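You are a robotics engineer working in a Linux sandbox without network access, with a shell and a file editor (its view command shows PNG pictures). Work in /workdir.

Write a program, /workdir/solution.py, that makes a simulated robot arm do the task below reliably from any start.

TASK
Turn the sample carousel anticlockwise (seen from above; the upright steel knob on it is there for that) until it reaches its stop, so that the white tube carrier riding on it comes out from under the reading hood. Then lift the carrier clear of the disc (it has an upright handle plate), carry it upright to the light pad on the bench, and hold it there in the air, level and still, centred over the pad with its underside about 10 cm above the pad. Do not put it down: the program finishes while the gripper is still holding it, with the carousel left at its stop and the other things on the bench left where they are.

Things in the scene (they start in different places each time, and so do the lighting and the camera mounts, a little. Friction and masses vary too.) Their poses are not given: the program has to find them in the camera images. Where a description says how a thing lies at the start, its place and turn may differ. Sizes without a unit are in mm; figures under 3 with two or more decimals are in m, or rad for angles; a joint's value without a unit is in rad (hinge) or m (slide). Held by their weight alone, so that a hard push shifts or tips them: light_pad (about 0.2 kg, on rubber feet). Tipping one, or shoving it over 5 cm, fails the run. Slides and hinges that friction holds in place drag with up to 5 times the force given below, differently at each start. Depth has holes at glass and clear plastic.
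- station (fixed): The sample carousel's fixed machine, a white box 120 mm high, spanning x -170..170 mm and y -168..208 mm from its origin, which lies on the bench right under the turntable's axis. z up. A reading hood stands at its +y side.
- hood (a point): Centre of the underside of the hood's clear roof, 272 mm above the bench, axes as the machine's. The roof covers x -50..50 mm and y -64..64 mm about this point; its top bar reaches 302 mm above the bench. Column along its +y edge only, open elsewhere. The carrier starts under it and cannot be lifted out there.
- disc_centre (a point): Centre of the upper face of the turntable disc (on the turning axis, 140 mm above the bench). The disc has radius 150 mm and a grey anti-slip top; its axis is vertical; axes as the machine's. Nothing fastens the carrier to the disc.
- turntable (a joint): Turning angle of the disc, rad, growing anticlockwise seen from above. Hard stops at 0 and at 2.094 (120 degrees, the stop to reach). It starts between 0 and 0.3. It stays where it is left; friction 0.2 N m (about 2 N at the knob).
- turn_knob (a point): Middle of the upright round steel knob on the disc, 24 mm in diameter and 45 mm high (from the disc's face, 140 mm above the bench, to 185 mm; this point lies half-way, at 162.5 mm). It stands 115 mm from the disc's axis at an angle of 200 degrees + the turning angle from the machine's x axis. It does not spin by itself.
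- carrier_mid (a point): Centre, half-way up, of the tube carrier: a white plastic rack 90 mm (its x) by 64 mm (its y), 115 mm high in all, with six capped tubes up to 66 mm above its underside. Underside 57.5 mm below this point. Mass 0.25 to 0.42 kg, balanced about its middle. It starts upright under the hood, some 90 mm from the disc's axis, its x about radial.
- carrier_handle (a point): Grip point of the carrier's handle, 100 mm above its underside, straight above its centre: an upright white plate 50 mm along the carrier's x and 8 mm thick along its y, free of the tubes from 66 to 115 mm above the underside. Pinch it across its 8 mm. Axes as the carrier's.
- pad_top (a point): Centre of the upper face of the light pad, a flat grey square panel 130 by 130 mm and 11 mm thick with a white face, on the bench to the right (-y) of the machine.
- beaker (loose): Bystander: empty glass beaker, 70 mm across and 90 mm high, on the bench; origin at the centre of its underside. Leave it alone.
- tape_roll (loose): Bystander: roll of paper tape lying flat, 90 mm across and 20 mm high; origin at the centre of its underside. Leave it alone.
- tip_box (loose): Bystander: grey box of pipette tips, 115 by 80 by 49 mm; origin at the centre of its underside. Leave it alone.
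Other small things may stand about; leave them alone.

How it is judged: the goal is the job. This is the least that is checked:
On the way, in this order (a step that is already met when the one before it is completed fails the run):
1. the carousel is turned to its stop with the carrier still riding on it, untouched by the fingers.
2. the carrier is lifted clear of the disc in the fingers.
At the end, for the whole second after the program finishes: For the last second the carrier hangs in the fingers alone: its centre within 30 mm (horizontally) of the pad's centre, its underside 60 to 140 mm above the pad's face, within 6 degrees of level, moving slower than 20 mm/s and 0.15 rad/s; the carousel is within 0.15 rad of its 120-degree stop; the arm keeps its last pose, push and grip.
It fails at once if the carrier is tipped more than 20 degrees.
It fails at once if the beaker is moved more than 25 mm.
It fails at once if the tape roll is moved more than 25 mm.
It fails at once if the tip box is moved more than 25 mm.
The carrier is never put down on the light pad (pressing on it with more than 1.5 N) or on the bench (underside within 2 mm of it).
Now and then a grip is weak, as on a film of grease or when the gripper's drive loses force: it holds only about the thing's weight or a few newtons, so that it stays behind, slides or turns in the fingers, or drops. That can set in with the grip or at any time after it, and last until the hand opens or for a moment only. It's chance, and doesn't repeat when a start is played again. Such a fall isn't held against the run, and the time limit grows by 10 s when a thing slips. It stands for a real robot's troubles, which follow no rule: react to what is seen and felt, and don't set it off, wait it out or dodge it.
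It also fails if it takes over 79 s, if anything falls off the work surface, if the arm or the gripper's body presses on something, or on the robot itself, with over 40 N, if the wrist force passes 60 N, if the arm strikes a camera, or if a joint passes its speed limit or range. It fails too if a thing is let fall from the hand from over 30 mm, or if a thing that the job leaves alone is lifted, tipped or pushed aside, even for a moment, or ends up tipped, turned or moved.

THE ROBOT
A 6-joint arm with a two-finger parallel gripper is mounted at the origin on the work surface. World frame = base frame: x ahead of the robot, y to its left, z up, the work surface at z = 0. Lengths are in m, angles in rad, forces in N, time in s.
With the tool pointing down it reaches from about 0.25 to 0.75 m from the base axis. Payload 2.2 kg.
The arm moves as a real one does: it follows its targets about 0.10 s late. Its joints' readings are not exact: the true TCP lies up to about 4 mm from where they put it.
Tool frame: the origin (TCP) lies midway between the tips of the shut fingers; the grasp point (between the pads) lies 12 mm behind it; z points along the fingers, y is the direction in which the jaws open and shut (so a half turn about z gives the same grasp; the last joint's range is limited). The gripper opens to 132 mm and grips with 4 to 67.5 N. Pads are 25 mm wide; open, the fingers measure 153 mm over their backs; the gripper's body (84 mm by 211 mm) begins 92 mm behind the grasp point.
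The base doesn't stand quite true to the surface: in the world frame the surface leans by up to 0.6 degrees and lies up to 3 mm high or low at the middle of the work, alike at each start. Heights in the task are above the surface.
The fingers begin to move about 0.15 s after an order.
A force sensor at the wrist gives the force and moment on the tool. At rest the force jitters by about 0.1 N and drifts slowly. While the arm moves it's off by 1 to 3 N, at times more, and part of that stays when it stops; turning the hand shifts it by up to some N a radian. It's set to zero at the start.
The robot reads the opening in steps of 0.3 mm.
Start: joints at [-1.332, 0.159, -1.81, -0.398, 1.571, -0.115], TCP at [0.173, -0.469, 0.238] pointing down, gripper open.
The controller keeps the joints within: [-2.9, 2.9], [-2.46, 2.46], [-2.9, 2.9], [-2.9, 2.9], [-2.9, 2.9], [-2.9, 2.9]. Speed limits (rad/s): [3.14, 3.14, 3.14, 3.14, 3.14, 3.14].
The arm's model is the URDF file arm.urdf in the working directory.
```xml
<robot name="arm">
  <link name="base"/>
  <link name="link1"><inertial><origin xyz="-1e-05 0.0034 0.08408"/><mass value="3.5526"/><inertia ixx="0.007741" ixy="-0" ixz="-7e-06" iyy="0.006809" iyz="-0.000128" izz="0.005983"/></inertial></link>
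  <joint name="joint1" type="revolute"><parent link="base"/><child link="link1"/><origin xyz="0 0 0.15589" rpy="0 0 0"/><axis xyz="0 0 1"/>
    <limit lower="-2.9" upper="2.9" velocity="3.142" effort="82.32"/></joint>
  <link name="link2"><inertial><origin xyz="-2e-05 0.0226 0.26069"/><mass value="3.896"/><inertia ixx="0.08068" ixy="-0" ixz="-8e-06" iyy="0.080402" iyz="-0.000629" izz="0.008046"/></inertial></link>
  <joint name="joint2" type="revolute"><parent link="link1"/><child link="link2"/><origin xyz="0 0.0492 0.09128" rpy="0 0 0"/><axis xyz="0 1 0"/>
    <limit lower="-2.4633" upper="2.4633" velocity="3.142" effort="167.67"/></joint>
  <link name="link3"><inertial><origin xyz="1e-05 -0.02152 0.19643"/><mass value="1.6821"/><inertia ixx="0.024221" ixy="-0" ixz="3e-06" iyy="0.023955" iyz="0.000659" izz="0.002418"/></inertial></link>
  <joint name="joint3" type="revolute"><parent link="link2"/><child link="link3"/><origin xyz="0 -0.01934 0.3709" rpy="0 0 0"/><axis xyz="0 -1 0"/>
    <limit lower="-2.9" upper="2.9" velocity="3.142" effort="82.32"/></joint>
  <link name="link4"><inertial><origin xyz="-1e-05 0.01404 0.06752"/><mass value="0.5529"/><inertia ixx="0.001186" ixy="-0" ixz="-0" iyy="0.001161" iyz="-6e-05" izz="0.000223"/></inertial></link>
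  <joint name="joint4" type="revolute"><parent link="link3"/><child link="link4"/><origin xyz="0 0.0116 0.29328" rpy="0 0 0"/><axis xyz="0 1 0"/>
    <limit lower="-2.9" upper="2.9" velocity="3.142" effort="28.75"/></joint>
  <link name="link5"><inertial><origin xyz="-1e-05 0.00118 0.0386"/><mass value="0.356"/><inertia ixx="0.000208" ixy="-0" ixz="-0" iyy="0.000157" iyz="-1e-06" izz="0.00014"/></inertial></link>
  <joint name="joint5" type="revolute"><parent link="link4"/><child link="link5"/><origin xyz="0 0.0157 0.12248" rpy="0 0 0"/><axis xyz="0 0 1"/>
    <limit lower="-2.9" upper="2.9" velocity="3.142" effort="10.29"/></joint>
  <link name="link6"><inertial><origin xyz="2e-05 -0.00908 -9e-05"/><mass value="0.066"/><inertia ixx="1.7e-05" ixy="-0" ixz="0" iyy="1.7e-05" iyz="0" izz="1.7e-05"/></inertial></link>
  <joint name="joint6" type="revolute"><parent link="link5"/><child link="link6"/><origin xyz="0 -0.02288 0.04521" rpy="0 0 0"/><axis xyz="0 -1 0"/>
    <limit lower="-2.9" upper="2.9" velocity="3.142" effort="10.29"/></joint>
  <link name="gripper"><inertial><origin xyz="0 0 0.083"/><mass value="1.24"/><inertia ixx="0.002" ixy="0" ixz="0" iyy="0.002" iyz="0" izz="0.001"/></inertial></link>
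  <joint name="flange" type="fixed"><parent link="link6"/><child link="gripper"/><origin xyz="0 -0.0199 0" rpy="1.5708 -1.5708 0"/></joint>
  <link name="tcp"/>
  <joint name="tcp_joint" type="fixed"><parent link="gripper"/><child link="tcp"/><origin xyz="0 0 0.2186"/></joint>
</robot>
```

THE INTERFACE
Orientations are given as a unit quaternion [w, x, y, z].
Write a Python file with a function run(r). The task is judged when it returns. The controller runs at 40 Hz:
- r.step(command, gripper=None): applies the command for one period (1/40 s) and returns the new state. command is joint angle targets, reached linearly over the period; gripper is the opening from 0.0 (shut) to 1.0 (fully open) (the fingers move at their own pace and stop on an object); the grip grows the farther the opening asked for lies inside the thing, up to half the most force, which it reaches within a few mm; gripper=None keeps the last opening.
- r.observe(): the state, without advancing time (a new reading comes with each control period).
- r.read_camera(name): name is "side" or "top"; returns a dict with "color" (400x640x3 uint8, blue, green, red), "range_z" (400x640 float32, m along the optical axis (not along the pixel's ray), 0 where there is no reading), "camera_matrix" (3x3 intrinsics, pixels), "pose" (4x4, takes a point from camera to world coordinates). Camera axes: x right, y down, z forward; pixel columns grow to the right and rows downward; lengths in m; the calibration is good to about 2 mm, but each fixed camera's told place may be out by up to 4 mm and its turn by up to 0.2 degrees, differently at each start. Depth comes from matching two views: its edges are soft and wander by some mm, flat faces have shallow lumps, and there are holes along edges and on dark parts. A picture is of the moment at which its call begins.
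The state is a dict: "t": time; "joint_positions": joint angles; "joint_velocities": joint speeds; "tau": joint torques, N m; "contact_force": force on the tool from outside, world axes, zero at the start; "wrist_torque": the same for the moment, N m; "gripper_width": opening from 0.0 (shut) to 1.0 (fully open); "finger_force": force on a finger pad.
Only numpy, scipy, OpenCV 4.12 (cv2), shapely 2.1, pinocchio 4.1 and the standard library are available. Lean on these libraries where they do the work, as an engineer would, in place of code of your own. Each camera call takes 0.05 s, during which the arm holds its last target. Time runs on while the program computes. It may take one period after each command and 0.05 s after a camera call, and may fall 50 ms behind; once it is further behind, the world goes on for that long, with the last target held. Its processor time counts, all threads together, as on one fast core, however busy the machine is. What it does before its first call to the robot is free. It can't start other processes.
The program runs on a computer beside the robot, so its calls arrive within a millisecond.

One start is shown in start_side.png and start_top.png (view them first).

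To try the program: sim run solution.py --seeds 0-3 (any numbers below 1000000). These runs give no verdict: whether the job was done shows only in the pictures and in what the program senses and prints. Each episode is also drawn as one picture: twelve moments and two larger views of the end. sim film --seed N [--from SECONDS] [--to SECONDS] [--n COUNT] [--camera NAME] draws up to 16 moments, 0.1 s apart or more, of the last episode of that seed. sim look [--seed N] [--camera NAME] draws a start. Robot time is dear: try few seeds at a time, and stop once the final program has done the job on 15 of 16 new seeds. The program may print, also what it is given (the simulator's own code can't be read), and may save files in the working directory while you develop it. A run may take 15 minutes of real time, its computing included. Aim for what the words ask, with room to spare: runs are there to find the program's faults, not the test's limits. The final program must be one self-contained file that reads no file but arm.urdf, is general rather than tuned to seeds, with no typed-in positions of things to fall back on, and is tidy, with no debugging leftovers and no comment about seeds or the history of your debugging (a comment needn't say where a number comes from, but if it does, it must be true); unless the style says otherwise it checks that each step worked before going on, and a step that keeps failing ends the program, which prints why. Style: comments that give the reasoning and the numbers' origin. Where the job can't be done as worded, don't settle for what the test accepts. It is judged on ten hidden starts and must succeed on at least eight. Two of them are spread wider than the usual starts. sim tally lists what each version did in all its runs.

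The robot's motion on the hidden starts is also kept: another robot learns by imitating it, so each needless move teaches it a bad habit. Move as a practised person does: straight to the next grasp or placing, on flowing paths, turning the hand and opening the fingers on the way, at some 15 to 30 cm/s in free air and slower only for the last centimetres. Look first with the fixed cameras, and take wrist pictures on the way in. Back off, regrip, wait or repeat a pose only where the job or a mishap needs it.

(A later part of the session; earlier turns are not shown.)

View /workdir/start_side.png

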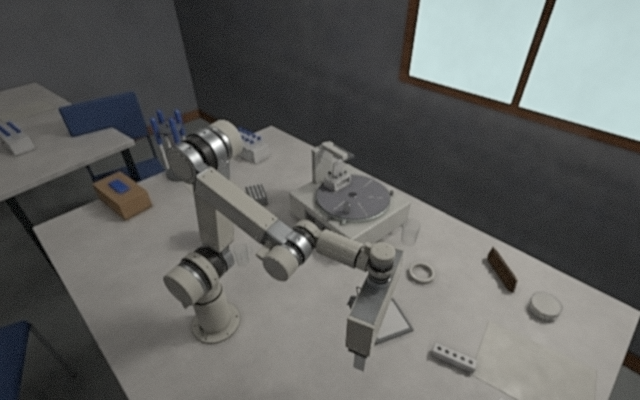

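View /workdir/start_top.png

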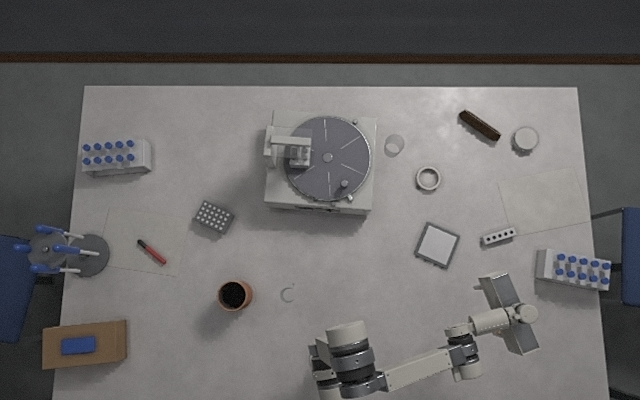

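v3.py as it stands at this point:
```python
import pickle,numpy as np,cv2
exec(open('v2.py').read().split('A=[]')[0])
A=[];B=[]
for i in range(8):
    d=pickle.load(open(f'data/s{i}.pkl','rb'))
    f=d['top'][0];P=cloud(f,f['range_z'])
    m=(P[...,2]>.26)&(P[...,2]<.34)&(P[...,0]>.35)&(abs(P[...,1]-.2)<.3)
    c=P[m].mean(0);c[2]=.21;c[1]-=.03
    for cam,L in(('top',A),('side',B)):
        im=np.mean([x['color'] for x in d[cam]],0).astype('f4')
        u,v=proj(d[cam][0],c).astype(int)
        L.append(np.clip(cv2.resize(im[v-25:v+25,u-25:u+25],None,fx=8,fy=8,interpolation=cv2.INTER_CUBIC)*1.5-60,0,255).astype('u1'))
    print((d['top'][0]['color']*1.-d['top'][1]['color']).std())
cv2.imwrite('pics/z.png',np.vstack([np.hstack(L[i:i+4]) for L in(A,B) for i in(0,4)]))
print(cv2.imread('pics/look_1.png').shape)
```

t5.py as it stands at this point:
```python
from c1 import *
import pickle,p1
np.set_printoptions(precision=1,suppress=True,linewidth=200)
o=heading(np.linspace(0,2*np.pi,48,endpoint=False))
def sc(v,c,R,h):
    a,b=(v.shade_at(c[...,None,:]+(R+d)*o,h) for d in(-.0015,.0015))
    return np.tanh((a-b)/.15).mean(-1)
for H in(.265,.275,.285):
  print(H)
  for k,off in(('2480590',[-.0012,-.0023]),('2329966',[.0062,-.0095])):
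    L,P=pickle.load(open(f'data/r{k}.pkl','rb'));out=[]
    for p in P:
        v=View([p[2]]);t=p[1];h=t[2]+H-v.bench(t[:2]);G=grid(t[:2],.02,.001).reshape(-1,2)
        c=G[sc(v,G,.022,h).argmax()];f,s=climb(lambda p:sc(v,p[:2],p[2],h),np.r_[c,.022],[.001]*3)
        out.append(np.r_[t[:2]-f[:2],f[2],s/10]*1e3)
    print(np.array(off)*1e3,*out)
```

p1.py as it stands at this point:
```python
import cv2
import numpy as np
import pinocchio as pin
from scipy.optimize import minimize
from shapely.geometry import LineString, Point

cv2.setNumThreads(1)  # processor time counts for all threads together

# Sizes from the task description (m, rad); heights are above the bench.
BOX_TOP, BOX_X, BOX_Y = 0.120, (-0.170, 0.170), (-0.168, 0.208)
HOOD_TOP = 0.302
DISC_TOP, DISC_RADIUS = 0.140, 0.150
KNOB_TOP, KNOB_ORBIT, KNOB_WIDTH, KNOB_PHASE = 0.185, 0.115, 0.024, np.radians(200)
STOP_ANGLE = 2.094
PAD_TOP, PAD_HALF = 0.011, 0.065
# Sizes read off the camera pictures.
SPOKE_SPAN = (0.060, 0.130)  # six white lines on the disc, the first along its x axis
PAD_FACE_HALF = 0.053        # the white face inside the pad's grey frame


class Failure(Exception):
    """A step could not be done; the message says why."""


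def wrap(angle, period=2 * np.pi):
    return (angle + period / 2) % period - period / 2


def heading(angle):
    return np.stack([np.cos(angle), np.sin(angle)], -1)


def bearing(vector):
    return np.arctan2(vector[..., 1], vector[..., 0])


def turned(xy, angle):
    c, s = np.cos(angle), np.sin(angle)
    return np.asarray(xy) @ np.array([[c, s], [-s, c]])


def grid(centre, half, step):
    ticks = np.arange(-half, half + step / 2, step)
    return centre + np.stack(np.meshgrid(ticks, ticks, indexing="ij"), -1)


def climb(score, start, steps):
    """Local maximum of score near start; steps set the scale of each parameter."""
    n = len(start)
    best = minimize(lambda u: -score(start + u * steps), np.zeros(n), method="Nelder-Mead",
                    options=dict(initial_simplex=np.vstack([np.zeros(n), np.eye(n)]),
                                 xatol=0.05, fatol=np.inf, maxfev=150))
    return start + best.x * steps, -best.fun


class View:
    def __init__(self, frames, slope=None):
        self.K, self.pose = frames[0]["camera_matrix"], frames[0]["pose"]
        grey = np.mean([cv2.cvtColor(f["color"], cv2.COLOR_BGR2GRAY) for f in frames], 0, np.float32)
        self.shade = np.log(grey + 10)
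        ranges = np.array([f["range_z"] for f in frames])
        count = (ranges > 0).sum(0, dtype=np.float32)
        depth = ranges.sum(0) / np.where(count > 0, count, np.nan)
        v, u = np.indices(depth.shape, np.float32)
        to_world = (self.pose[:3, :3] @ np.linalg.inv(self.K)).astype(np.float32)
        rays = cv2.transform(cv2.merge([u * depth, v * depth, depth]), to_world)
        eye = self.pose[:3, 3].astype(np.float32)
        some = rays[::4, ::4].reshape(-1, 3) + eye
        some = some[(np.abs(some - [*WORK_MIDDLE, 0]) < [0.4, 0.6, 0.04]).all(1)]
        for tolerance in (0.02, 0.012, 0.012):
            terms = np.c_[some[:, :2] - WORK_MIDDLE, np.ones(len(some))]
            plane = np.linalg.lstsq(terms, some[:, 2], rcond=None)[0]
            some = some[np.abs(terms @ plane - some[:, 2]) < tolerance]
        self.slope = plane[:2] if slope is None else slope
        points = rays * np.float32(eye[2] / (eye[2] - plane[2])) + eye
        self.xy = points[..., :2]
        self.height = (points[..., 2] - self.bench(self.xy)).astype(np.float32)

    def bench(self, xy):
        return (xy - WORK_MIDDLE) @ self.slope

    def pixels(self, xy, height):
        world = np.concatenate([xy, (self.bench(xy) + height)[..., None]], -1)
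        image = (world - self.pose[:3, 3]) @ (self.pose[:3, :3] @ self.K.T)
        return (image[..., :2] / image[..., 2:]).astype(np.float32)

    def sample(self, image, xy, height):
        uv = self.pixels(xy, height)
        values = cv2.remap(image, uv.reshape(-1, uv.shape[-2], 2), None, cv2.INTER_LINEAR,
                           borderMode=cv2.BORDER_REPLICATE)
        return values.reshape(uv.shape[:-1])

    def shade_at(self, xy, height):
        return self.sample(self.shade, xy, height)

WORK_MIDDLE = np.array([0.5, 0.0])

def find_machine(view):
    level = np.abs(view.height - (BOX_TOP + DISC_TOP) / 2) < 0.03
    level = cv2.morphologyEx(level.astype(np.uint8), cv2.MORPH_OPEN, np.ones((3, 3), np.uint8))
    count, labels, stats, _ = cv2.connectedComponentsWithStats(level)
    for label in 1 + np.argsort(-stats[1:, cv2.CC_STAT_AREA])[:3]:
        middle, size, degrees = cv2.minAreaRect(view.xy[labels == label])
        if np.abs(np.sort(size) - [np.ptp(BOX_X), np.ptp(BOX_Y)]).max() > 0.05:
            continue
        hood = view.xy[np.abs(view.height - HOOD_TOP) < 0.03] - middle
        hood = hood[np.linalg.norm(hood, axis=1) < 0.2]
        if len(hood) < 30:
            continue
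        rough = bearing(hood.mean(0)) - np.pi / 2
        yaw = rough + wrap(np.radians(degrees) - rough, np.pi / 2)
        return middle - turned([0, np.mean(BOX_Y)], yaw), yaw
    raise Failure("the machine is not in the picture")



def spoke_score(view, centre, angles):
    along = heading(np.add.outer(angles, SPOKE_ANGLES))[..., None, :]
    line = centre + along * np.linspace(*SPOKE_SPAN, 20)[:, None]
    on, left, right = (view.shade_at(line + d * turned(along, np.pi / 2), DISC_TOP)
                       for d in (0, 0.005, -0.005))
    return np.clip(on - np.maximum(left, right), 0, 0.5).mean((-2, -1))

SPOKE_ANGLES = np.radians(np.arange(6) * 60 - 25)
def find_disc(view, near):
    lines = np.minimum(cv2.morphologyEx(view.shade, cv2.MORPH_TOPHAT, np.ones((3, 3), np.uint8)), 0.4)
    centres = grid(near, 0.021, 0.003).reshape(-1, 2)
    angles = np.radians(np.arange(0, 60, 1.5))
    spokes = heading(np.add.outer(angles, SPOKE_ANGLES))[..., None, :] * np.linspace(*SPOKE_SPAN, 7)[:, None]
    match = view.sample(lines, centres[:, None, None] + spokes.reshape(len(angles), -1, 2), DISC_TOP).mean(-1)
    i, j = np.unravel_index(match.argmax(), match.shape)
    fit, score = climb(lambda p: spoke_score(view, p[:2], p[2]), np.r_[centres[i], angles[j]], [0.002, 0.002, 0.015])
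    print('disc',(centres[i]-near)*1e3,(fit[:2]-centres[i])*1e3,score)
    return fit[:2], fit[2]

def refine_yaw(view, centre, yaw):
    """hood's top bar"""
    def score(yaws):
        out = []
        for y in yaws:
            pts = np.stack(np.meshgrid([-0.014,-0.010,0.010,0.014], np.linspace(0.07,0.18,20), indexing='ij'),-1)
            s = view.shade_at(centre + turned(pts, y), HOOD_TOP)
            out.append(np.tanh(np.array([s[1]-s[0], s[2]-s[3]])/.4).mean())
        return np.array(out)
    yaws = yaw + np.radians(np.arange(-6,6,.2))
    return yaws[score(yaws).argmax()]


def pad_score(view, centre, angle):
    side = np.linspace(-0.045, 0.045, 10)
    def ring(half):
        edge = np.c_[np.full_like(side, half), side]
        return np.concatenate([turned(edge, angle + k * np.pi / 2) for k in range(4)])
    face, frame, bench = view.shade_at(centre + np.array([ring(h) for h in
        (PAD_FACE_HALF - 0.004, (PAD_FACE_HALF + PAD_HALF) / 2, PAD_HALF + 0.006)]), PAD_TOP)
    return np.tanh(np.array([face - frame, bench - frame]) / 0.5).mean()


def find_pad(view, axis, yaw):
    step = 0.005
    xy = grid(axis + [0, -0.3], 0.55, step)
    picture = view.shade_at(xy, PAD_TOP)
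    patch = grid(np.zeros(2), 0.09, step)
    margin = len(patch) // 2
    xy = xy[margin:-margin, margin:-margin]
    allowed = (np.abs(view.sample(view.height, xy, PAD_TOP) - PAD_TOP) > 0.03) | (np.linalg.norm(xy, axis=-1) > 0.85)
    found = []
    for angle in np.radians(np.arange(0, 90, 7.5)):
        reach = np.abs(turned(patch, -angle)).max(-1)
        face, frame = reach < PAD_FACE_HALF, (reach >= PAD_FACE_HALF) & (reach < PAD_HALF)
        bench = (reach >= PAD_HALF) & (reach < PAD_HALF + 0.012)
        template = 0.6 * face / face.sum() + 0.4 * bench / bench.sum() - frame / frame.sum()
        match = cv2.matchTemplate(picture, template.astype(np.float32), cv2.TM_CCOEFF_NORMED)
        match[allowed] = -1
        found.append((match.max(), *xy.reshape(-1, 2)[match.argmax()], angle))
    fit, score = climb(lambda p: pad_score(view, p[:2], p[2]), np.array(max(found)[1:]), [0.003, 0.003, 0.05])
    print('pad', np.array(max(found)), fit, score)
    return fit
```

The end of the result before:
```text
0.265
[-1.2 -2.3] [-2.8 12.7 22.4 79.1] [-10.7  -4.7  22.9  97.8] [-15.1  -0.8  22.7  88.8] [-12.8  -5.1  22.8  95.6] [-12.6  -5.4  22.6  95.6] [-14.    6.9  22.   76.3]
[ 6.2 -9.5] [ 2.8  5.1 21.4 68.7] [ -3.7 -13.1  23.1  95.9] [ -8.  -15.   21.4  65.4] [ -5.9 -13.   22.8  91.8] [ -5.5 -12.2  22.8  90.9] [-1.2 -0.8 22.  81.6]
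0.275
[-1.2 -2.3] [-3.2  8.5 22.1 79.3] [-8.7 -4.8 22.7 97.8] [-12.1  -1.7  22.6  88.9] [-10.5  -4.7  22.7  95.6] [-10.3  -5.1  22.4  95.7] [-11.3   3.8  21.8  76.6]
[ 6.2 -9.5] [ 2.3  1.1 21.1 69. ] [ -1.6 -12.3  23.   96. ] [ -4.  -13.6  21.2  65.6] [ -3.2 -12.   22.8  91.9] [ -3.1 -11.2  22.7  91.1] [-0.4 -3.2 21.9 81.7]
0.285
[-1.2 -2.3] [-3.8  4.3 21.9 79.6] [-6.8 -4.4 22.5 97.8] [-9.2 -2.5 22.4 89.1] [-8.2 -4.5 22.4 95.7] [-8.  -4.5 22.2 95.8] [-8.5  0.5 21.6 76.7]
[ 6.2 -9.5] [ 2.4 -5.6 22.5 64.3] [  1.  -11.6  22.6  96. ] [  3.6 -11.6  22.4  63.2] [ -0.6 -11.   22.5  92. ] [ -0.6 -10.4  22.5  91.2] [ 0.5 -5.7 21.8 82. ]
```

```bash
cd /workdir; sed -i 's/(.265,.275,.285)/(.30,.31,.305)/' t5.py; cat >> t5.py <<'E'
t=P[0][1]
for i in range(8):
    d=pickle.load(open(f'data/s{i}.pkl','rb'));v=View(d['top'][:2]);h=t[2]+H-v.bench(t[:2]);G=grid(t[:2],.02,.001).reshape(-1,2);s=sc(v,G,.022,h);print(i,(t[:2]-G[s.argmax()])*1e3,s.max(),v.slope*1e3,View(d['side'][:2]).slope*1e3)
E
python3 t5.py
```

```text
0.3
[-1.2 -2.3] [-4.8 -1.9 21.7 79.9] [-4.  -4.3 22.2 97.9] [-4.6 -3.8 22.1 89.2] [-4.8 -3.7 22.2 95.8] [-4.7 -4.1 21.9 95.9] [-4.5 -4.2 21.4 77.1]
[ 6.2 -9.5] [  1.2 -12.3  22.5  65.7] [  4.4 -10.5  22.5  96.2] [ 8.3 -9.8 22.4 64.3] [ 3.2 -9.7 22.2 92.2] [ 3.5 -9.1 22.2 91.4] [ 1.6 -9.6 21.5 82.3]
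0.31
[-1.2 -2.3] [-5.5 -6.  21.5 80.1] [-2.1 -4.1 22.1 98. ] [-1.5 -4.6 22.  89.5] [-2.7 -3.5 22.  95.8] [-2.3 -3.8 21.6 96. ] [-1.9 -7.3 21.1 77.3]
[ 6.2 -9.5] [  0.2 -16.5  22.5  66.2] [ 6.7 -9.6 22.3 96.3] [12.  -8.6 22.1 64.3] [ 5.8 -8.9 22.  92.3] [ 6.1 -8.3 22.  91.5] [  2.7 -11.9  21.3  82.6]
0.305
[-1.2 -2.3] [-5.2 -4.  21.5 80. ] [-3.1 -4.3 22.2 97.9] [-3.1 -4.2 22.2 89.4] [-3.6 -3.6 22.1 95.8] [-3.6 -4.1 21.8 95.9] [-3.1 -5.7 21.3 77.3]
[ 6.2 -9.5] [  0.6 -14.5  22.7  66.1] [ 5.7 -9.9 22.3 96.2] [10.3 -9.1 22.3 64.2] [ 4.5 -9.3 22.1 92.2] [ 4.9 -9.5 21.7 91.1] [  2.4 -10.6  21.4  82.4]
0 [-5. -4.] 0.7872458 [3.  8.3] [ 0.6 12.8]
1 [  1. -14.] 0.64483184 [-1.  12.4] [1.2 9.5]
2 [-7. -8.] 0.5523422 [4.1 7.5] [5.4 9.6]
3 [-4. -2.] 0.6223032 [-0.1  5.7] [3.2 6.8]
4 [ 4. -4.] 0.74787873 [0.2 6.3] [ 1.1 11.3]
5 [ 1. -4.] 0.71790195 [1.3 8. ] [ 4.  11.5]
6 [-0.  0.] 0.64602816 [0.2 4.4] [4.3 9.1]
7 [-3. -4.] 0.54927117 [2.5 7.9] [ 3.5 10.7]
```

```bash
cd /workdir; cat > solution.py <<'E'
"""Turn the carousel to its stop, lift the tube carrier and hold it over the light pad.

Depth is blurred and lumpy, so it only says roughly where things are; the exact
places come from fitting known shapes to the colour picture.  Places are kept as
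the top camera sees them.  The arm's readings disagree with that camera by up to
a centimetre, so the difference is measured on the wrist, on the way to the knob.

A hand pose is (x, y, z, yaw): tool pointing down, jaws moving along yaw.
A carrier pose is (x, y, height of its underside, yaw of its handle plate).
"""
import itertools

import cv2
import numpy as np
import pinocchio as pin
from scipy.optimize import minimize
from scipy.spatial.transform import Rotation

cv2.setNumThreads(1)  # processor time counts for all threads together

# From the task description (m, rad, s); heights are above the bench.
DT, STROKE = 1 / 40, 0.132
WORK_MIDDLE = np.array([0.5, 0.0])  # middle of the arm's reach, where the bench is at z = 0
BOX_TOP, BOX_X, BOX_Y = 0.120, (-0.170, 0.170), (-0.168, 0.208)
HOOD_TOP = 0.302
DISC_TOP, STOP_ANGLE = 0.140, 2.094
KNOB_TOP, KNOB_ORBIT, KNOB_WIDTH, KNOB_PHASE = 0.185, 0.115, 0.024, np.radians(200)
CARRIER_ORBIT, RACK_HALF, HANDLE_HALF = 0.090, (0.045, 0.032), (0.025, 0.004)
TUBE_TOP, HANDLE_TOP = 0.066, 0.115  # above the carrier's underside
PAD_TOP, PAD_HALF, HOVER = 0.011, 0.065, 0.100

# Measured in the camera pictures.
SPOKE_ANGLES = np.radians(np.arange(6) * 60 - 25)  # white lines on the disc, from the knob
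SPOKE_SPAN = (0.060, 0.130)                        # their distance from the axis
BAR_HALF, BAR_SPAN = 0.012, (0.070, 0.180)         # hood's top bar, in machine x and y
PAD_FACE_HALF = 0.053                              # white face inside the pad's grey frame
RACK_TOP = 0.040                                   # the rack without tubes and handle
CAP_RISE, CAP_RADIUS = 0.308, 0.022                # round wrist cap, straight above the TCP

# Choices.
OPENING = 0.060              # 18 mm each side of the knob, more than camera and arm errors
KNOB_TIPS = DISC_TOP + 0.015  # fingertips clear of the disc, 30 mm of pad on the knob
HANDLE_TIPS = TUBE_TOP + 0.016  # fingertips clear of the tubes, 33 mm of pad on the plate
CARRY_HEIGHT = KNOB_TOP + 0.025  # the carrier's underside passes over the knob
FIRM_GRIP = 20.0             # N; a sound full grip reads 34 N
TRIES = 4                    # of each step; as many as fit the time limit


class Failure(Exception):
    """A step could not be done; the message says why."""


# ---------------------------------------------------------------- geometry

def wrap(angle, period):
    return (angle + period / 2) % period - period / 2


def heading(angle):
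    return np.stack([np.cos(angle), np.sin(angle)], -1)


def bearing(vector):
    return np.arctan2(vector[1], vector[0])


def turned(xy, angle):
    c, s = heading(angle)
    return np.asarray(xy) @ np.array([[c, s], [-s, c]])


def grid(centre, half, step):
    ticks = np.arange(-half, half + step / 2, step)
    return centre + np.stack(np.meshgrid(ticks, ticks, indexing="ij"), -1)


def climb(score, start, steps):
    """Place and value of the maximum of score near start; steps scale the parameters."""
    n = len(start)
    best = minimize(lambda u: -score(start + u * steps), np.zeros(n), method="Nelder-Mead",
                    options=dict(initial_simplex=np.vstack([np.zeros(n), np.eye(n)]),
                                 xatol=0.1, fatol=np.inf, maxfev=120))
    return start + best.x * steps, -best.fun


def box_edges(half, bottom, top):
    """The 12 edges of a box, each as its two ends and the normals of its two faces."""
    corners = np.array([[-half[0], -half[1], bottom], [half[0], half[1], top]])
    edges = []
    for (a, b), i, j in itertools.product([(0, 1), (1, 2), (2, 0)], (0, 1), (0, 1)):
        ends = corners.copy()
        ends[:, a], ends[:, b] = corners[i, a], corners[j, b]
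        edges.append([*ends, np.eye(3)[a] * (2 * i - 1), np.eye(3)[b] * (2 * j - 1)])
    return np.array(edges)


# The plate runs on down between the tubes, so its lower edges are left out.
HANDLE_EDGES = np.array([e for e in box_edges(HANDLE_HALF, TUBE_TOP, HANDLE_TOP)
                         if e[1, 2] > TUBE_TOP])
CARRIER_EDGES = np.vstack([box_edges(RACK_HALF, 0, RACK_TOP), HANDLE_EDGES])


# ---------------------------------------------------------------- seeing

class View:
    """One picture, with the place and the height above the bench of every pixel."""

    def __init__(self, frame, slope=None):
        self.K, self.pose = frame["camera_matrix"], frame["pose"]
        # In log brightness an edge has the same contrast in light and in shadow.
        grey = cv2.cvtColor(frame["color"], cv2.COLOR_BGR2GRAY)
        self.shade = np.log(grey.astype(np.float32) + 10)

        depth = np.where(frame["range_z"] > 0, frame["range_z"], np.float32(np.nan))
        v, u = np.indices(depth.shape, np.float32)
        rays = cv2.transform(cv2.merge([u * depth, v * depth, depth]),
                             self.pose[:3, :3] @ np.linalg.inv(self.K))
        eye = self.pose[:3, 3].astype(np.float32)

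        # The bench's plane gives its lean and the scale error of the depth (about 1 %).
        flat = rays[::5, ::5].reshape(-1, 3) + eye
        flat = flat[(np.abs(flat - [*WORK_MIDDLE, 0]) < [0.4, 0.6, 0.045]).all(1)]
        for _ in range(3):
            terms = np.c_[flat[:, :2] - WORK_MIDDLE, np.ones(len(flat))]
            plane = np.linalg.lstsq(terms, flat[:, 2], rcond=None)[0]
            flat = flat[np.abs(terms @ plane - flat[:, 2]) < 0.013]  # twice the depth's scatter
        self.slope = plane[:2] if slope is None else slope
        points = rays * np.float32(eye[2] / (eye[2] - plane[2])) + eye
        self.xy = points[..., :2]
        self.height = (points[..., 2] - self.bench(self.xy)).astype(np.float32)

    def bench(self, xy):
        """World z of the bench."""
        return (xy - WORK_MIDDLE) @ self.slope

    def pixels(self, xy, height):
        world = np.concatenate([xy, (self.bench(xy) + height)[..., None]], -1)
        image = (world - self.pose[:3, 3]) @ (self.pose[:3, :3] @ self.K.T)
        return (image[..., :2] / image[..., 2:]).astype(np.float32)

    def sample(self, image, xy, height):
        uv = self.pixels(xy, height)
        values = cv2.remap(image, uv.reshape(-1, uv.shape[-2], 2), None, cv2.INTER_LINEAR,
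                           borderMode=cv2.BORDER_REPLICATE)
        return values.reshape(uv.shape[:-1] + image.shape[2:])

    def contrast(self, light, dark, height):
        """How much brighter (-1..1) one row of places is than another.

        The tanh keeps a few glints from outweighing the rest of the row.
        """
        step = self.sample(self.shade, light, height) - self.sample(self.shade, dark, height)
        return np.tanh(step / 0.3).mean(-1)


def find_machine(view):
    """Rough axis and yaw of the machine: a box-sized plateau with the hood at its +y side."""
    level = np.abs(view.height - (BOX_TOP + DISC_TOP) / 2) < 0.03
    level = cv2.morphologyEx(level.astype(np.uint8), cv2.MORPH_OPEN, np.ones((3, 3), np.uint8))
    _, labels, stats, _ = cv2.connectedComponentsWithStats(level)
    for label in 1 + np.argsort(-stats[1:, cv2.CC_STAT_AREA])[:3]:
        middle, size, degrees = cv2.minAreaRect(view.xy[labels == label])
        hood = view.xy[np.abs(view.height - HOOD_TOP) < 0.03] - middle
        hood = hood[np.linalg.norm(hood, axis=1) < BOX_Y[1]]
        if len(hood) and np.allclose(sorted(size), [np.ptp(BOX_X), np.ptp(BOX_Y)], atol=0.05):
            yaw = bearing(hood.mean(0)) - np.pi / 2
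            yaw += wrap(np.radians(degrees) - yaw, np.pi / 2)
            return middle - turned([0, np.mean(BOX_Y)], yaw), yaw
    raise Failure("the machine is not to be seen")


def spoke_score(view, axis, knob_angles):
    """How well thin bright lines lie where the spokes would for each knob angle."""
    along = heading(np.add.outer(knob_angles, SPOKE_ANGLES))[..., None, :]
    line = axis + along * np.linspace(*SPOKE_SPAN, 20)[:, None]
    on, left, right = (view.sample(view.shade, line + d * turned(along, np.pi / 2), DISC_TOP)
                       for d in (0, 0.005, -0.005))
    return np.clip(on - np.maximum(left, right), 0, 0.5).mean((-2, -1))


def find_axis(view, near):
    """The disc's axis, as the point where its spokes meet."""
    lines = cv2.morphologyEx(view.shade, cv2.MORPH_TOPHAT, np.ones((3, 3), np.uint8)).clip(0, 0.4)
    centres = grid(near, 0.021, 0.003).reshape(-1, 2)
    angles = np.radians(np.arange(0, 60, 1.5))
    along = heading(np.add.outer(angles, SPOKE_ANGLES))[..., None, :]
    spokes = (along * np.linspace(*SPOKE_SPAN, 7)[:, None]).reshape(len(angles), -1, 2)
    match = view.sample(lines, centres[:, None, None] + spokes, DISC_TOP).mean(-1)
    i, j = np.unravel_index(match.argmax(), match.shape)
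    fit, _ = climb(lambda p: spoke_score(view, p[:2], p[2]),
                   np.r_[centres[i], angles[j]], [0.002, 0.002, 0.015])
    return fit[:2]


def find_knob_angle(view, axis, near):
    """Bearing of the knob from the axis; the spokes repeat, so near must be within 30 degrees."""
    angles = near + np.radians(np.arange(-30, 30, 0.2))
    scores = spoke_score(view, axis, angles)
    if scores.max() < 0.04:  # a free disc scores about 0.2, one half hidden by the arm 0.1
        raise Failure("the disc's spokes are not to be seen")
    return angles[scores.argmax()]


def find_yaw(view, axis, near):
    """The machine's yaw from the hood's white top bar, which points at the axis."""
    y = np.tile(np.linspace(*BAR_SPAN, 20), 2)
    inside, outside = (np.c_[np.repeat([-x, x], 20), y]
                       for x in (BAR_HALF - 0.002, BAR_HALF + 0.002))
    return max(near + np.radians(np.arange(-5, 5, 0.2)), key=lambda yaw: view.contrast(
        axis + turned(inside, yaw), axis + turned(outside, yaw), HOOD_TOP))


def find_pad(view):
    """Centre of the light pad: a dark square frame lying flat on the bench."""
    step = 0.005
    xy = grid(WORK_MIDDLE, 0.75, step)
    picture = view.sample(view.shade, xy, PAD_TOP)
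    patch = grid(np.zeros(2), 0.09, step)
    margin = len(patch) // 2
    xy = xy[margin:-margin, margin:-margin]
    off_bench = np.abs(view.sample(view.height, xy, PAD_TOP) - PAD_TOP) > 0.03
    found = []
    for angle in np.radians(np.arange(0, 90, 7.5)):
        reach = np.abs(turned(patch, -angle)).max(-1)
        zone = np.digitize(reach, [PAD_FACE_HALF, PAD_HALF, PAD_HALF + 0.012])
        face, frame, bench = ((zone == k) / np.sum(zone == k) for k in range(3))
        template = np.float32((face + bench) / 2 - frame)
        match = cv2.matchTemplate(picture, template, cv2.TM_CCOEFF_NORMED)
        match[off_bench] = -1
        found.append((match.max(), *xy.reshape(-1, 2)[match.argmax()], angle))

    def ring(half):
        side = np.c_[np.full(10, half), np.linspace(-0.045, 0.045, 10)]
        return np.vstack([turned(side, k * np.pi / 2) for k in range(4)])

    light = np.vstack([ring(PAD_FACE_HALF - 0.004), ring(PAD_HALF + 0.005)])
    dark = np.vstack([ring(PAD_FACE_HALF + 0.004), ring(PAD_HALF - 0.004)])

    def score(p):
        return view.contrast(p[:2] + turned(light, p[2]), p[:2] + turned(dark, p[2]), PAD_TOP)

    fit, best = climb(score, max(np.array(found)[:, 1:], key=score), [0.003, 0.003, 0.05])
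    if best < 0.45:  # a whole frame scores about 0.9
        raise Failure("the light pad is not to be seen")
    return fit[:2]


def find_wrist_offset(view, tcp):
    """What to add to a place seen by the camera to get it in the arm's own readings."""
    height = tcp[2] + CAP_RISE - view.bench(tcp[:2])
    around = heading(np.linspace(0, 2 * np.pi, 32, endpoint=False))

    def score(centres):
        inside, outside = (centres[..., None, :] + (CAP_RADIUS + d) * around
                           for d in (-0.002, 0.002))
        return view.contrast(inside, outside, height)

    centres = grid(tcp[:2], 0.018, 0.002).reshape(-1, 2)
    centre, best = climb(score, centres[score(centres).argmax()], [0.001, 0.001])
    # Without a clear circle, the camera's told calibration is the better guess.
    return tcp[:2] - centre if best > 0.35 else np.zeros(2)


class CarrierEdges:
    """Matches the carrier's outline to the brightness edges of one picture."""

    def __init__(self, view, underside):
        self.view = view
        self.gradient = cv2.merge([cv2.Scharr(view.shade, -1, *d, scale=1 / 32)
                                   for d in ((1, 0), (0, 1))])
        # What stands higher than the carrier is hood or arm: its edges must not count.
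        above = np.uint8(view.height > underside + HANDLE_TOP + 0.025)
        self.gradient[cv2.dilate(above, np.ones((5, 5), np.uint8)) > 0] = 0

    def score(self, pose, shifts=np.zeros(2), tilt=0.0):
        """Share (0..1) of the outline that lies on edges, for each level shift of the pose."""
        edges = CARRIER_EDGES @ Rotation.from_euler("yz", [tilt, pose[3]]).as_matrix().T
        edges = edges[(edges[:, 2:] @ (self.view.pose[:3, 3] - pose[:3])).max(1) > 0]
        u = np.linspace(0.05, 0.95, 10)[:, None]
        points = pose[:3] + edges[:, None, 0] * (1 - u) + edges[:, None, 1] * u
        xy, height = points[..., :2], points[..., 2]
        uv = self.view.pixels(xy, height)
        normal = turned(uv[:, -1] - uv[:, 0], np.pi / 2)
        length = np.linalg.norm(normal, axis=1) + 1e-6
        gradient = self.view.sample(self.gradient, xy + shifts[..., None, None, :], height)
        across = np.einsum("...epi,ei->...ep", gradient, normal / length[:, None])
        # Either side of an edge may be the brighter, but it must be the same all along.
        return np.abs(np.tanh(across / 0.15).mean(-1)) @ length / length.sum()

    def fit(self, guess, reach, swing):
        """Best upright pose within reach (m) and swing (degrees) of the guess, and its score."""
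        shifts = grid(np.zeros(2), reach, 0.002).reshape(-1, 2)
        yaws = guess[3] + np.radians(np.arange(-swing, swing + 1, 3))
        scores = np.array([self.score(np.r_[guess[:3], yaw], shifts) for yaw in yaws])
        i, j = np.unravel_index(scores.argmax(), scores.shape)
        fit, best = climb(lambda p: self.score(np.insert(p, 2, guess[2])),
                          np.r_[guess[:2] + shifts[j], yaws[i]], [0.001, 0.001, 0.02])
        return np.insert(fit, 2, guess[2]), best


def fit_carrier(view, guess, reach, swing):
    return CarrierEdges(view, guess[2]).fit(guess, reach, swing)


def find_fallen_carrier(view, first, near):
    """Pose of the carrier after a fall: the thing near by that the first picture lacks."""
    grown = view.height - first.height
    new = ((grown > RACK_TOP / 2) & (view.height < DISC_TOP + HANDLE_TOP + 0.02)
           & (np.linalg.norm(view.xy - near, axis=-1) < 0.25))
    kernel = np.ones((5, 5), np.uint8)  # fills holes in the depth, then drops slivers along edges
    new = cv2.morphologyEx(cv2.morphologyEx(np.uint8(new), cv2.MORPH_CLOSE, kernel),
                           cv2.MORPH_OPEN, kernel)
    count, labels, stats, _ = cv2.connectedComponentsWithStats(new)
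    if count < 2 or stats[1:, cv2.CC_STAT_AREA].max() < 150:  # it covers some 500 pixels
        raise Failure("the carrier fell and is not to be seen")
    blob = (labels == 1 + stats[1:, cv2.CC_STAT_AREA].argmax()) & np.isfinite(grown)
    floor = np.percentile(first.height[blob], 60)
    floor = min((0, PAD_TOP, BOX_TOP, DISC_TOP), key=lambda level: abs(level - floor))
    pose, score = fit_carrier(view, np.r_[view.xy[blob].mean(0), floor, 0], 0.02, 90)
    if score < 0.35 or np.percentile(view.height[blob], 98) < floor + TUBE_TOP + 0.01:
        raise Failure("the carrier fell and no longer stands upright")
    return pose


# ---------------------------------------------------------------- moving

def glide(start, corners, yaw, speed=0.28, accel=0.8, slow_start=0.0, slow_end=0.02):
    """Hand poses, one per period, from rest to rest past the corners, which are rounded off.

    The first slow_start and last slow_end metres go at 7 cm/s.  The hand turns
    to yaw on the way and has done so before the final approach.
    """
    points = np.vstack([start[:3], corners])
    u = np.linspace(0, 1, 40)[:, None]
    path = [points[:1]]
    for a, b, c in zip(points, points[1:], points[2:]):
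        # Each bend begins and ends 5 cm from its corner, or half-way along a shorter leg.
        enter, leave = (b + (p - b) * 0.05 / max(np.linalg.norm(p - b), 0.1) for p in (a, c))
        path.append((1 - u) ** 2 * enter + 2 * u * (1 - u) * b + u ** 2 * leave)
    path = np.vstack(path + [points[-1:]])
    along = np.r_[0, np.cumsum(np.linalg.norm(np.diff(path, axis=0), axis=1))]
    s, ds = np.linspace(0, max(along[-1], 1e-4), 200, retstep=True)
    path = np.stack([np.interp(s, along, p) for p in path.T], 1)

    bend = np.linalg.norm(np.gradient(np.gradient(path, ds, axis=0), ds, axis=0), axis=1)
    limit = np.where((s < slow_start) | (s > s[-1] - slow_end), 0.07, speed)
    limit = np.minimum(limit, np.sqrt(accel / (bend + 1e-6)))
    limit[[0, -1]] = 0
    # The fastest speeds from which every limit can still be met at this acceleration.
    v = np.sqrt((limit ** 2 + 2 * accel * np.abs(s[:, None] - s)).min(1))
    t = np.r_[0, np.cumsum(2 * ds / (v[1:] + v[:-1]))]
    t *= max(1, abs(yaw - start[3]) / t[-1])  # the hand turns at 1 rad/s on average, at most
    share = np.minimum(t / (0.8 * t[-1]), 1)
    poses = np.c_[path, start[3] + (yaw - start[3]) * smoothstep(share)]
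    ticks = np.linspace(0, t[-1], int(t[-1] / DT) + 2)[1:]
    return np.stack([np.interp(ticks, t, p) for p in poses.T], 1)


def smoothstep(u):
    return u * u * (3 - 2 * u)


class Arm:
    """The arm, driven by hand poses and finger openings in metres."""

    def __init__(self, r):
        self.r = r
        self.model = pin.buildModelFromUrdf("arm.urdf")
        self.data = self.model.createData()
        self.tcp = self.model.getFrameId("tcp")
        self.state = r.observe()
        self.q = np.array(self.state["joint_positions"])
        self.target, self.opening = self.pose, STROKE

    @property
    def pose(self):
        tcp = self.forward(np.array(self.state["joint_positions"]))
        return np.r_[tcp.translation, bearing(tcp.rotation[:, 1])]

    @property
    def force(self):
        return np.array(self.state["contact_force"])

    @property
    def width(self):
        return self.state["gripper_width"] * STROKE

    @property
    def grip(self):
        return self.state["finger_force"]

    def forward(self, q):
        pin.framesForwardKinematics(self.model, self.data, q)
        return self.data.oMf[self.tcp]

    def solve(self, pose):
        """Joint angles for a hand pose, by Newton steps from the present targets."""
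        c, s = heading(pose[3])
        goal = pin.SE3(np.array([[-s, c, 0], [c, s, 0], [0, 0, -1]]), np.array(pose[:3]))
        q = self.q
        for _ in range(30):
            error = pin.log6(self.forward(q).actInv(goal)).vector
            if np.abs(error).max() < 1e-5 and (np.abs(q) < self.model.upperPositionLimit).all():
                return q
            J = pin.computeFrameJacobian(self.model, self.data, q, self.tcp)
            q = q + np.linalg.solve(J.T @ J + 1e-6 * np.eye(6), J.T @ error)
        raise Failure(f"the hand cannot reach {np.round(pose, 3)}")

    @staticmethod
    def yaw_range(xy):
        """Hand yaws over xy that keep the last joint within 2.85 of its 2.9 rad."""
        # The URDF's sideways joint offsets put the hand 57 mm left of the arm's plane.
        middle = bearing(xy) - np.arcsin(0.057 / np.linalg.norm(xy)) - np.pi / 2
        return middle + np.array([-2.85, 2.85])

    def nearest_grasp(self, yaw, low, high):
        """Of the equal grasps half a turn apart, the nearest one within low..high."""
        return min(yaw + np.pi * np.arange(-5, 6),
                   key=lambda y: (max(low - y, y - high, 0), abs(y - self.target[3])))

    def step(self, pose=None):
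        """Go to the pose in one period, or more if a joint would pass 2 of its 3.14 rad/s."""
        last = self.q
        if pose is not None:
            self.q, self.target = self.solve(pose), pose
        periods = int(np.abs(self.q - last).max() / (2.0 * DT)) + 1
        for q in np.linspace(last, self.q, periods + 1)[1:]:
            self.state = self.r.step(q, gripper=self.opening / STROKE)

    def wait(self, seconds):
        for _ in range(round(seconds / DT)):
            self.step()

    def follow(self, poses, until=lambda: False):
        """Run through the poses; False if until() or a knock cut the move short."""
        for pose in poses:
            self.step(pose)
            # 20 N is well above the carrier's weight plus the sensor's error in motion.
            if until() or np.linalg.norm(self.force) > 20:
                return False
        return True

    def brake(self):
        """Let the present motion die away over a quarter of a second."""
        ahead = self.forward(self.q + np.array(self.state["joint_velocities"]) * DT)
        stride = np.r_[ahead.translation - self.target[:3], 0]
        for share in np.linspace(1, 0, 10):
            self.step(self.target + share * stride)

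    def relax(self):
        """Stop pushing: take the place where the hand is for its target."""
        self.step(np.r_[self.pose[:3], self.target[3]])

    def close_on(self, thickness, opening):
        """Shut the fingers to the opening; True if they come to rest on a thing that thick."""
        self.opening = opening
        widths = []
        for _ in range(round(1.0 / DT)):
            self.step()
            widths.append(self.width)
            if len(widths) > 3 and self.grip > 2 and np.ptp(widths[-3:]) < 0.0005:
                break
        return abs(self.width - thickness) < 0.004

    def release(self):
        """Open the fingers and wait just until they are off the thing."""
        self.opening = OPENING
        clear = min(self.width + 0.008, OPENING - 0.005)
        for _ in range(round(1.0 / DT)):
            if self.width > clear:
                return
            self.step()
        raise Failure("the fingers do not open")


# ---------------------------------------------------------------- the job

class Job:
    def __init__(self, r):
        """Find everything in one top picture, while the arm is still out of the way."""
        self.r, self.arm = r, Arm(r)
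        self.first = view = View(r.read_camera("top"))
        axis, yaw = find_machine(view)
        self.axis = find_axis(view, axis)
        yaw = find_yaw(view, self.axis, yaw)
        self.stop = yaw + KNOB_PHASE + STOP_ANGLE
        self.knob = find_knob_angle(view, self.axis, yaw + KNOB_PHASE + 0.15)  # starts in 0..0.3
        self.pad = find_pad(view)
        # The handle is described as radial but seen lying along the rim: try every heading.
        under_hood = np.r_[self.axis + turned([0, CARRIER_ORBIT], yaw), DISC_TOP, yaw]
        self.carrier, self.carrier_score = fit_carrier(view, under_hood, 0.018, 90)
        if self.carrier_score < 0.3:  # half hidden by the hood's bar it scores about 0.5
            raise Failure("the carrier is not to be seen under the hood")
        self.offset = np.zeros(2)

    def look(self, camera):
        return View(self.r.read_camera(camera), self.first.slope)

    def point(self, xy, height):
        """The arm's coordinates for a place seen by the top camera."""
        return np.r_[xy + self.offset, self.first.bench(xy) + height]

    def overhead(self, height):
        """The point straight above the hand, at that height or the hand's own if higher."""
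        xy = self.arm.target[:2]
        return np.r_[xy, max(self.arm.target[2], self.first.bench(xy) + height)]

    def on_orbit(self, angle):
        return self.axis + KNOB_ORBIT * heading(angle)

    def turn_carousel(self):
        for _ in range(TRIES):
            reached = self.drive_knob() if self.grasp_knob() else self.knob
            self.arm.opening = OPENING
            self.arm.step()
            view = self.look("top")  # taken while the fingers are getting under way
            turn = find_knob_angle(view, self.axis, reached) - self.knob
            self.knob += turn
            self.carrier = np.r_[self.axis + turned(self.carrier[:2] - self.axis, turn),
                                 DISC_TOP, self.carrier[3] + turn]
            # Out in the open the carrier is seen better, unless the arm now hides it.
            pose, score = fit_carrier(view, self.carrier, 0.01, 9)
            if score > self.carrier_score:
                self.carrier, self.carrier_score = pose, score
            self.arm.release()
            if self.stop - self.knob < 0.06:  # thrice the error of the angles as seen
                return
            print("The carousel is short of its stop; taking the knob again.")
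        raise Failure("the carousel does not reach its stop")

    def grasp_knob(self):
        """Take the knob with the jaws along its path, so that a pad, not friction, drives it."""
        arm, knob = self.arm, self.on_orbit(self.knob)
        sweep = self.stop + 0.15 - self.knob
        yaw = arm.nearest_grasp(self.knob + np.pi / 2, arm.yaw_range(knob)[0],
                                arm.yaw_range(self.on_orbit(self.stop))[1] - sweep)
        corners = [self.point(knob, KNOB_TOP + 0.045), self.point(knob, KNOB_TIPS)]
        if arm.target[2] < KNOB_TOP + 0.02:
            corners.insert(0, self.overhead(KNOB_TOP + 0.045))
        poses = glide(arm.target, corners, yaw, slow_end=0.03)
        last = np.flatnonzero(poses[:, 2] > poses[-1, 2] + 0.03)[-1]
        arm.opening = OPENING
        if not arm.follow(poses[:last]):
            raise Failure("the hand met something on its way to the knob")

        # Level with the knob's top, see where the wrist really is and ease the difference in.
        tcp = arm.pose
        offset = find_wrist_offset(self.look("top"), tcp)
        poses = poses[last:]
        poses[:, :2] += np.outer(smoothstep(np.linspace(0, 1, len(poses))), offset - self.offset)
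        self.offset = offset
        if not arm.follow(poses):
            arm.relax()
            return False
        # A light grip lets the knob settle in the pads instead of straining the disc's bearing.
        return arm.close_on(KNOB_WIDTH, KNOB_WIDTH - 0.002)

    def drive_knob(self):
        """Lead the knob round until the stop is felt; returns the bearing the hand got to."""
        arm = self.arm
        angle, rate, yaw = self.knob, 0.0, arm.target[3]
        give, drags = np.zeros(3), []
        while angle < self.stop + 0.15 and abs(arm.width - KNOB_WIDTH) < 0.008:
            force = arm.force
            drag = -force[:2] @ heading(angle + np.pi / 2)
            to_go = max(self.stop - 0.03 - angle, 0)
            if to_go > 0 or len(drags) < 8:
                drags.append(drag)
            elif drag > np.median(drags[-30:]) + 4:  # clearly more than the disc's own friction
                break
            if np.linalg.norm(force) > 35:  # jammed; the wrist may take 60 N
                break
            # Yield outward and upward to forces beyond the sensor's 3 N error.
            for way in (np.r_[heading(angle), 0], np.array([0, 0, 1])):
                push = force @ way
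                give += way * (push - np.clip(push, -3, 3)) * 0.0005 * DT
            give = give.clip(-0.006, 0.006)
            # 1.4 rad/s is 16 cm/s at the knob; it eases to 1.5 cm/s to meet the stop.
            # The carrier feels 0.03 g at most, far too little to shift or tip it.
            rate = min(rate + 3 * DT, 1.4, np.sqrt(0.13 ** 2 + 2 * 2.5 * to_go))
            angle += rate * DT
            arm.step(np.r_[self.point(self.on_orbit(angle), KNOB_TIPS) + give,
                           yaw + angle - self.knob])
        return angle

    def present_carrier(self):
        for _ in range(TRIES):
            if self.grasp_handle() and self.carry() and self.hangs_well():
                return
            self.recover()
        raise Failure("the carrier does not stay in the fingers")

    def grasp_handle(self):
        """Arch over the handle plate, come down astride it and pinch it at full force."""
        arm, xy, floor = self.arm, self.carrier[:2], self.carrier[2]
        over = self.point(xy, floor + HANDLE_TOP + 0.03)
        corners = [over, self.point(xy, floor + HANDLE_TIPS)]
        back = arm.target[:2] - over[:2]
        if np.linalg.norm(back) > 0.1:
            # Rise off the knob, and be at full height 75 mm short of the plate.
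            corners[:0] = [self.overhead(KNOB_TOP + 0.025),
                           over + [*(0.075 * heading(bearing(back))), 0]]
        yaw = arm.nearest_grasp(self.carrier[3] + np.pi / 2, *arm.yaw_range(xy))
        arm.opening = OPENING
        if not arm.follow(glide(arm.target, corners, yaw)):
            arm.relax()
            return False
        held = arm.close_on(2 * HANDLE_HALF[1], 0.0)
        self.look("side")
        return held

    def carry(self):
        arm = self.arm
        corners = [self.overhead(CARRY_HEIGHT + HANDLE_TIPS),
                   self.point(self.pad, CARRY_HEIGHT + HANDLE_TIPS),
                   self.point(self.pad, PAD_TOP + HOVER + HANDLE_TIPS)]
        yaw = np.clip(arm.target[3], *arm.yaw_range(self.pad) + [0.15, -0.15])
        return arm.follow(glide(arm.target, corners, yaw, 0.25, 0.6, 0.008, 0.0),
                          until=lambda: arm.width < HANDLE_HALF[1])

    def hangs_well(self):
        self.arm.wait(0.3)
        self.look("side")
        self.look("top")
        self.arm.wait(0.2)
        self.look("side")
        return self.arm.width > HANDLE_HALF[1]

    def recover(self):
        self.arm.brake()
        self.arm.wait(1)
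        self.look("side")
        self.look("top")
        raise Failure("lost")


def run(r):
    try:
        job = Job(r)
        job.turn_carousel()
        job.present_carrier()
        print("Done: the carousel is at its stop and the carrier hangs over the pad.")
    except Failure as failure:
        print(f"Stopped: {failure}.")
E
cat > devtail.py <<'E'

import pickle, sys
np.set_printoptions(precision=3,suppress=True,linewidth=200)
class Rec:
    def __init__(s,r): s.r=r;s.log=[];s.pics=[];s.job=None;s.tag='init'
    def observe(s): return s.r.observe()
    def step(s,q,gripper=None):
        st=s.r.step(q,gripper=inject(s,gripper));a=s.job.arm;a.state=st
        s.log.append(dict(st,tag=s.tag,target=a.target,pose=a.pose));return st
    def read_camera(s,n):
        f=s.r.read_camera(n);s.pics.append((s.tag,s.job.arm.pose,n,f));return f
def inject(s,g): return g
def _wrap(n,f):
    def g(self,*a,**k):
        R.job=self;old=R.tag;R.tag=n;i=len(R.log)
        o=f(self,*a,**k);R.tag=old;L=R.log[i:]
        print('%.2f'%self.arm.state['t'],n,o,'Fmax %.0f'%max([0]+[np.linalg.norm(x['contact_force']) for x in L]),'w %.1f f %.1f'%(self.arm.width*1e3,self.arm.grip),
          *(('left %.3f'%(self.stop-self.knob),'sc %.2f'%self.carrier_score,'off',self.offset*1e3,'axis',self.axis,'yaw %.0f'%np.degrees(self.stop-5.585),'pad',self.pad) if n=='turn_carousel' else ()))
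        return o
    return g
for n,f in list(vars(Job).items()):
    if callable(f) and n not in('look','point','overhead','on_orbit','__init__'): setattr(Job,n,_wrap(n,f))
_i=Job.__init__
def _init(self,r): R.job=self;_i(self,r)
Job.__init__=_init
_run=run
def run(r):
    global R;R=Rec(r)
    try: _run(R)
    finally:
        k='%d'%(abs(R.pics[0][3]['pose'][0,3])*1e7);print('log',k)
        pickle.dump((R.log,R.pics),open('data/d%s.pkl'%k,'wb'))
E
cat solution.py devtail.py > dev.py; sim run dev.py --seeds 2-7
```

```text
seed 2: ran (13.82 s, 0.3 s of it while the program computed)
  peaks (forces smoothed over 0.04 s; joint_speed as a share of its limit): {'wrist_N': 27.39, 'joint_speed': 0.51}
  printed:
    4.12 grasp_knob True Fmax 9 w 22.7 f 25.0
    5.95 drive_knob 5.249153243674218 Fmax 27 w 22.7 f 26.9
    6.17 turn_carousel None Fmax 28 w 33.9 f 0.0 left 0.013 sc 0.84 off [-0.859 -3.383] axis [0.648 0.095] yaw -18 pad [ 0.406 -0.43 ]
    8.35 grasp_handle True Fmax 10 w 7.8 f 33.7
    11.88 carry True Fmax 6 w 7.8 f 33.7
    12.47 hangs_well True Fmax 4 w 7.8 f 33.7
    12.47 present_carrier None Fmax 10 w 7.8 f 33.7
    Done: the carousel is at its stop and the carrier hangs over the pad.
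    log 2426685
seed 3: ran (12.62 s, 0.3 s of it while the program computed)
  peaks (forces smoothed over 0.04 s; joint_speed as a share of its limit): {'wrist_N': 23.59, 'joint_speed': 0.52}
  printed:
    3.85 grasp_knob True Fmax 8 w 22.7 f 25.1
    6.00 drive_knob 5.258917097965281 Fmax 20 w 22.7 f 26.9
    6.22 turn_carousel None Fmax 24 w 33.9 f 0.0 left -0.002 sc 0.76 off [ 3.201 -0.387] axis [0.593 0.021] yaw -19 pad [ 0.481 -0.235]
    8.38 grasp_handle True Fmax 8 w 7.8 f 33.7
    10.68 carry True Fmax 6 w 7.8 f 33.7
    11.28 hangs_well True Fmax 5 w 7.8 f 33.7
    11.28 present_carrier None Fmax 8 w 7.8 f 33.7
    Done: the carousel is at its stop and the carrier hangs over the pad.
    log 2559293
seed 4: ran (12.89 s, 0.29 s of it while the program computed)
  peaks (forces smoothed over 0.04 s; joint_speed as a share of its limit): {'wrist_N': 22.54, 'joint_speed': 0.55}
  printed:
    3.82 grasp_knob True Fmax 8 w 22.7 f 25.0
    5.67 drive_knob 5.426226329916702 Fmax 22 w 22.7 f 27.4
    5.89 turn_carousel None Fmax 24 w 33.9 f 0.0 left 0.020 sc 0.68 off [ 8.969 -1.328] axis [0.525 0.083] yaw -8 pad [ 0.45  -0.326]
    8.07 grasp_handle True Fmax 7 w 7.8 f 33.7
    10.94 carry True Fmax 6 w 7.8 f 33.7
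    11.54 hangs_well True Fmax 4 w 7.8 f 33.7
    11.54 present_carrier None Fmax 7 w 7.8 f 33.7
    Done: the carousel is at its stop and the carrier hangs over the pad.
    log 2336369
seed 5: ran (12.92 s, 0.29 s of it while the program computed)
  peaks (forces smoothed over 0.04 s; joint_speed as a share of its limit): {'wrist_N': 23.46, 'joint_speed': 0.52}
  printed:
    3.79 grasp_knob True Fmax 9 w 22.7 f 25.0
    5.94 drive_knob 5.662863599712398 Fmax 24 w 22.7 f 27.2
    6.17 turn_carousel None Fmax 24 w 34.2 f 0.0 left 0.010 sc 0.58 off [ 7.182 -3.251] axis [0.584 0.049] yaw 4 pad [ 0.452 -0.333]
    8.29 grasp_handle True Fmax 9 w 7.8 f 33.7
    10.97 carry True Fmax 6 w 7.8 f 33.7
    11.57 hangs_well True Fmax 4 w 7.8 f 33.7
    11.57 present_carrier None Fmax 9 w 7.8 f 33.7
    Done: the carousel is at its stop and the carrier hangs over the pad.
    log 2419227
seed 6: ran (12.39 s, 0.27 s of it while the program computed)
  peaks (forces smoothed over 0.04 s; joint_speed as a share of its limit): {'wrist_N': 13.18, 'joint_speed': 0.45}
  printed:
    3.59 grasp_knob True Fmax 9 w 22.7 f 25.0
    5.49 drive_knob 5.800135935439898 Fmax 14 w 22.7 f 26.8
    5.72 turn_carousel None Fmax 14 w 33.9 f 0.0 left 0.021 sc 0.47 off [ 6.715 -2.064] axis [0.533 0.041] yaw 13 pad [ 0.383 -0.286]
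    7.92 grasp_handle True Fmax 5 w 7.8 f 33.7
    10.44 carry True Fmax 6 w 7.8 f 33.7
    11.04 hangs_well True Fmax 4 w 7.8 f 33.7
    11.04 present_carrier None Fmax 6 w 7.8 f 33.7
    Done: the carousel is at its stop and the carrier hangs over the pad.
    log 2699726
seed 7: ran (13.72 s, 0.28 s of it while the program computed)
  peaks (forces smoothed over 0.04 s; joint_speed as a share of its limit): {'wrist_N': 22.17, 'joint_speed': 0.54}
  printed:
    4.10 grasp_knob True Fmax 3 w 22.7 f 25.3
    6.30 drive_knob 5.207221408809593 Fmax 24 w 22.7 f 26.5
    6.53 turn_carousel None Fmax 24 w 34.2 f 0.0 left -0.001 sc 0.73 off [5.121 0.479] axis [0.575 0.118] yaw -23 pad [ 0.497 -0.319]
    8.70 grasp_handle True Fmax 9 w 7.8 f 33.7
    11.78 carry True Fmax 6 w 7.8 f 33.7
    12.38 hangs_well True Fmax 4 w 7.8 f 33.7
    12.38 present_carrier None Fmax 9 w 7.8 f 33.7
    Done: the carousel is at its stop and the carrier hangs over the pad.
    log 2303175
seed 2 drawn, picture: /workdir/pics/film_16_2.png
seed 3 drawn, picture: /workdir/pics/film_16_3.png
seed 4 drawn, picture: /workdir/pics/film_16_4.png
seed 5 drawn, picture: /workdir/pics/film_16_5.png
seed 6 drawn, picture: /workdir/pics/film_16_6.png
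seed 7 drawn, picture: /workdir/pics/film_16_7.png
6 run
```

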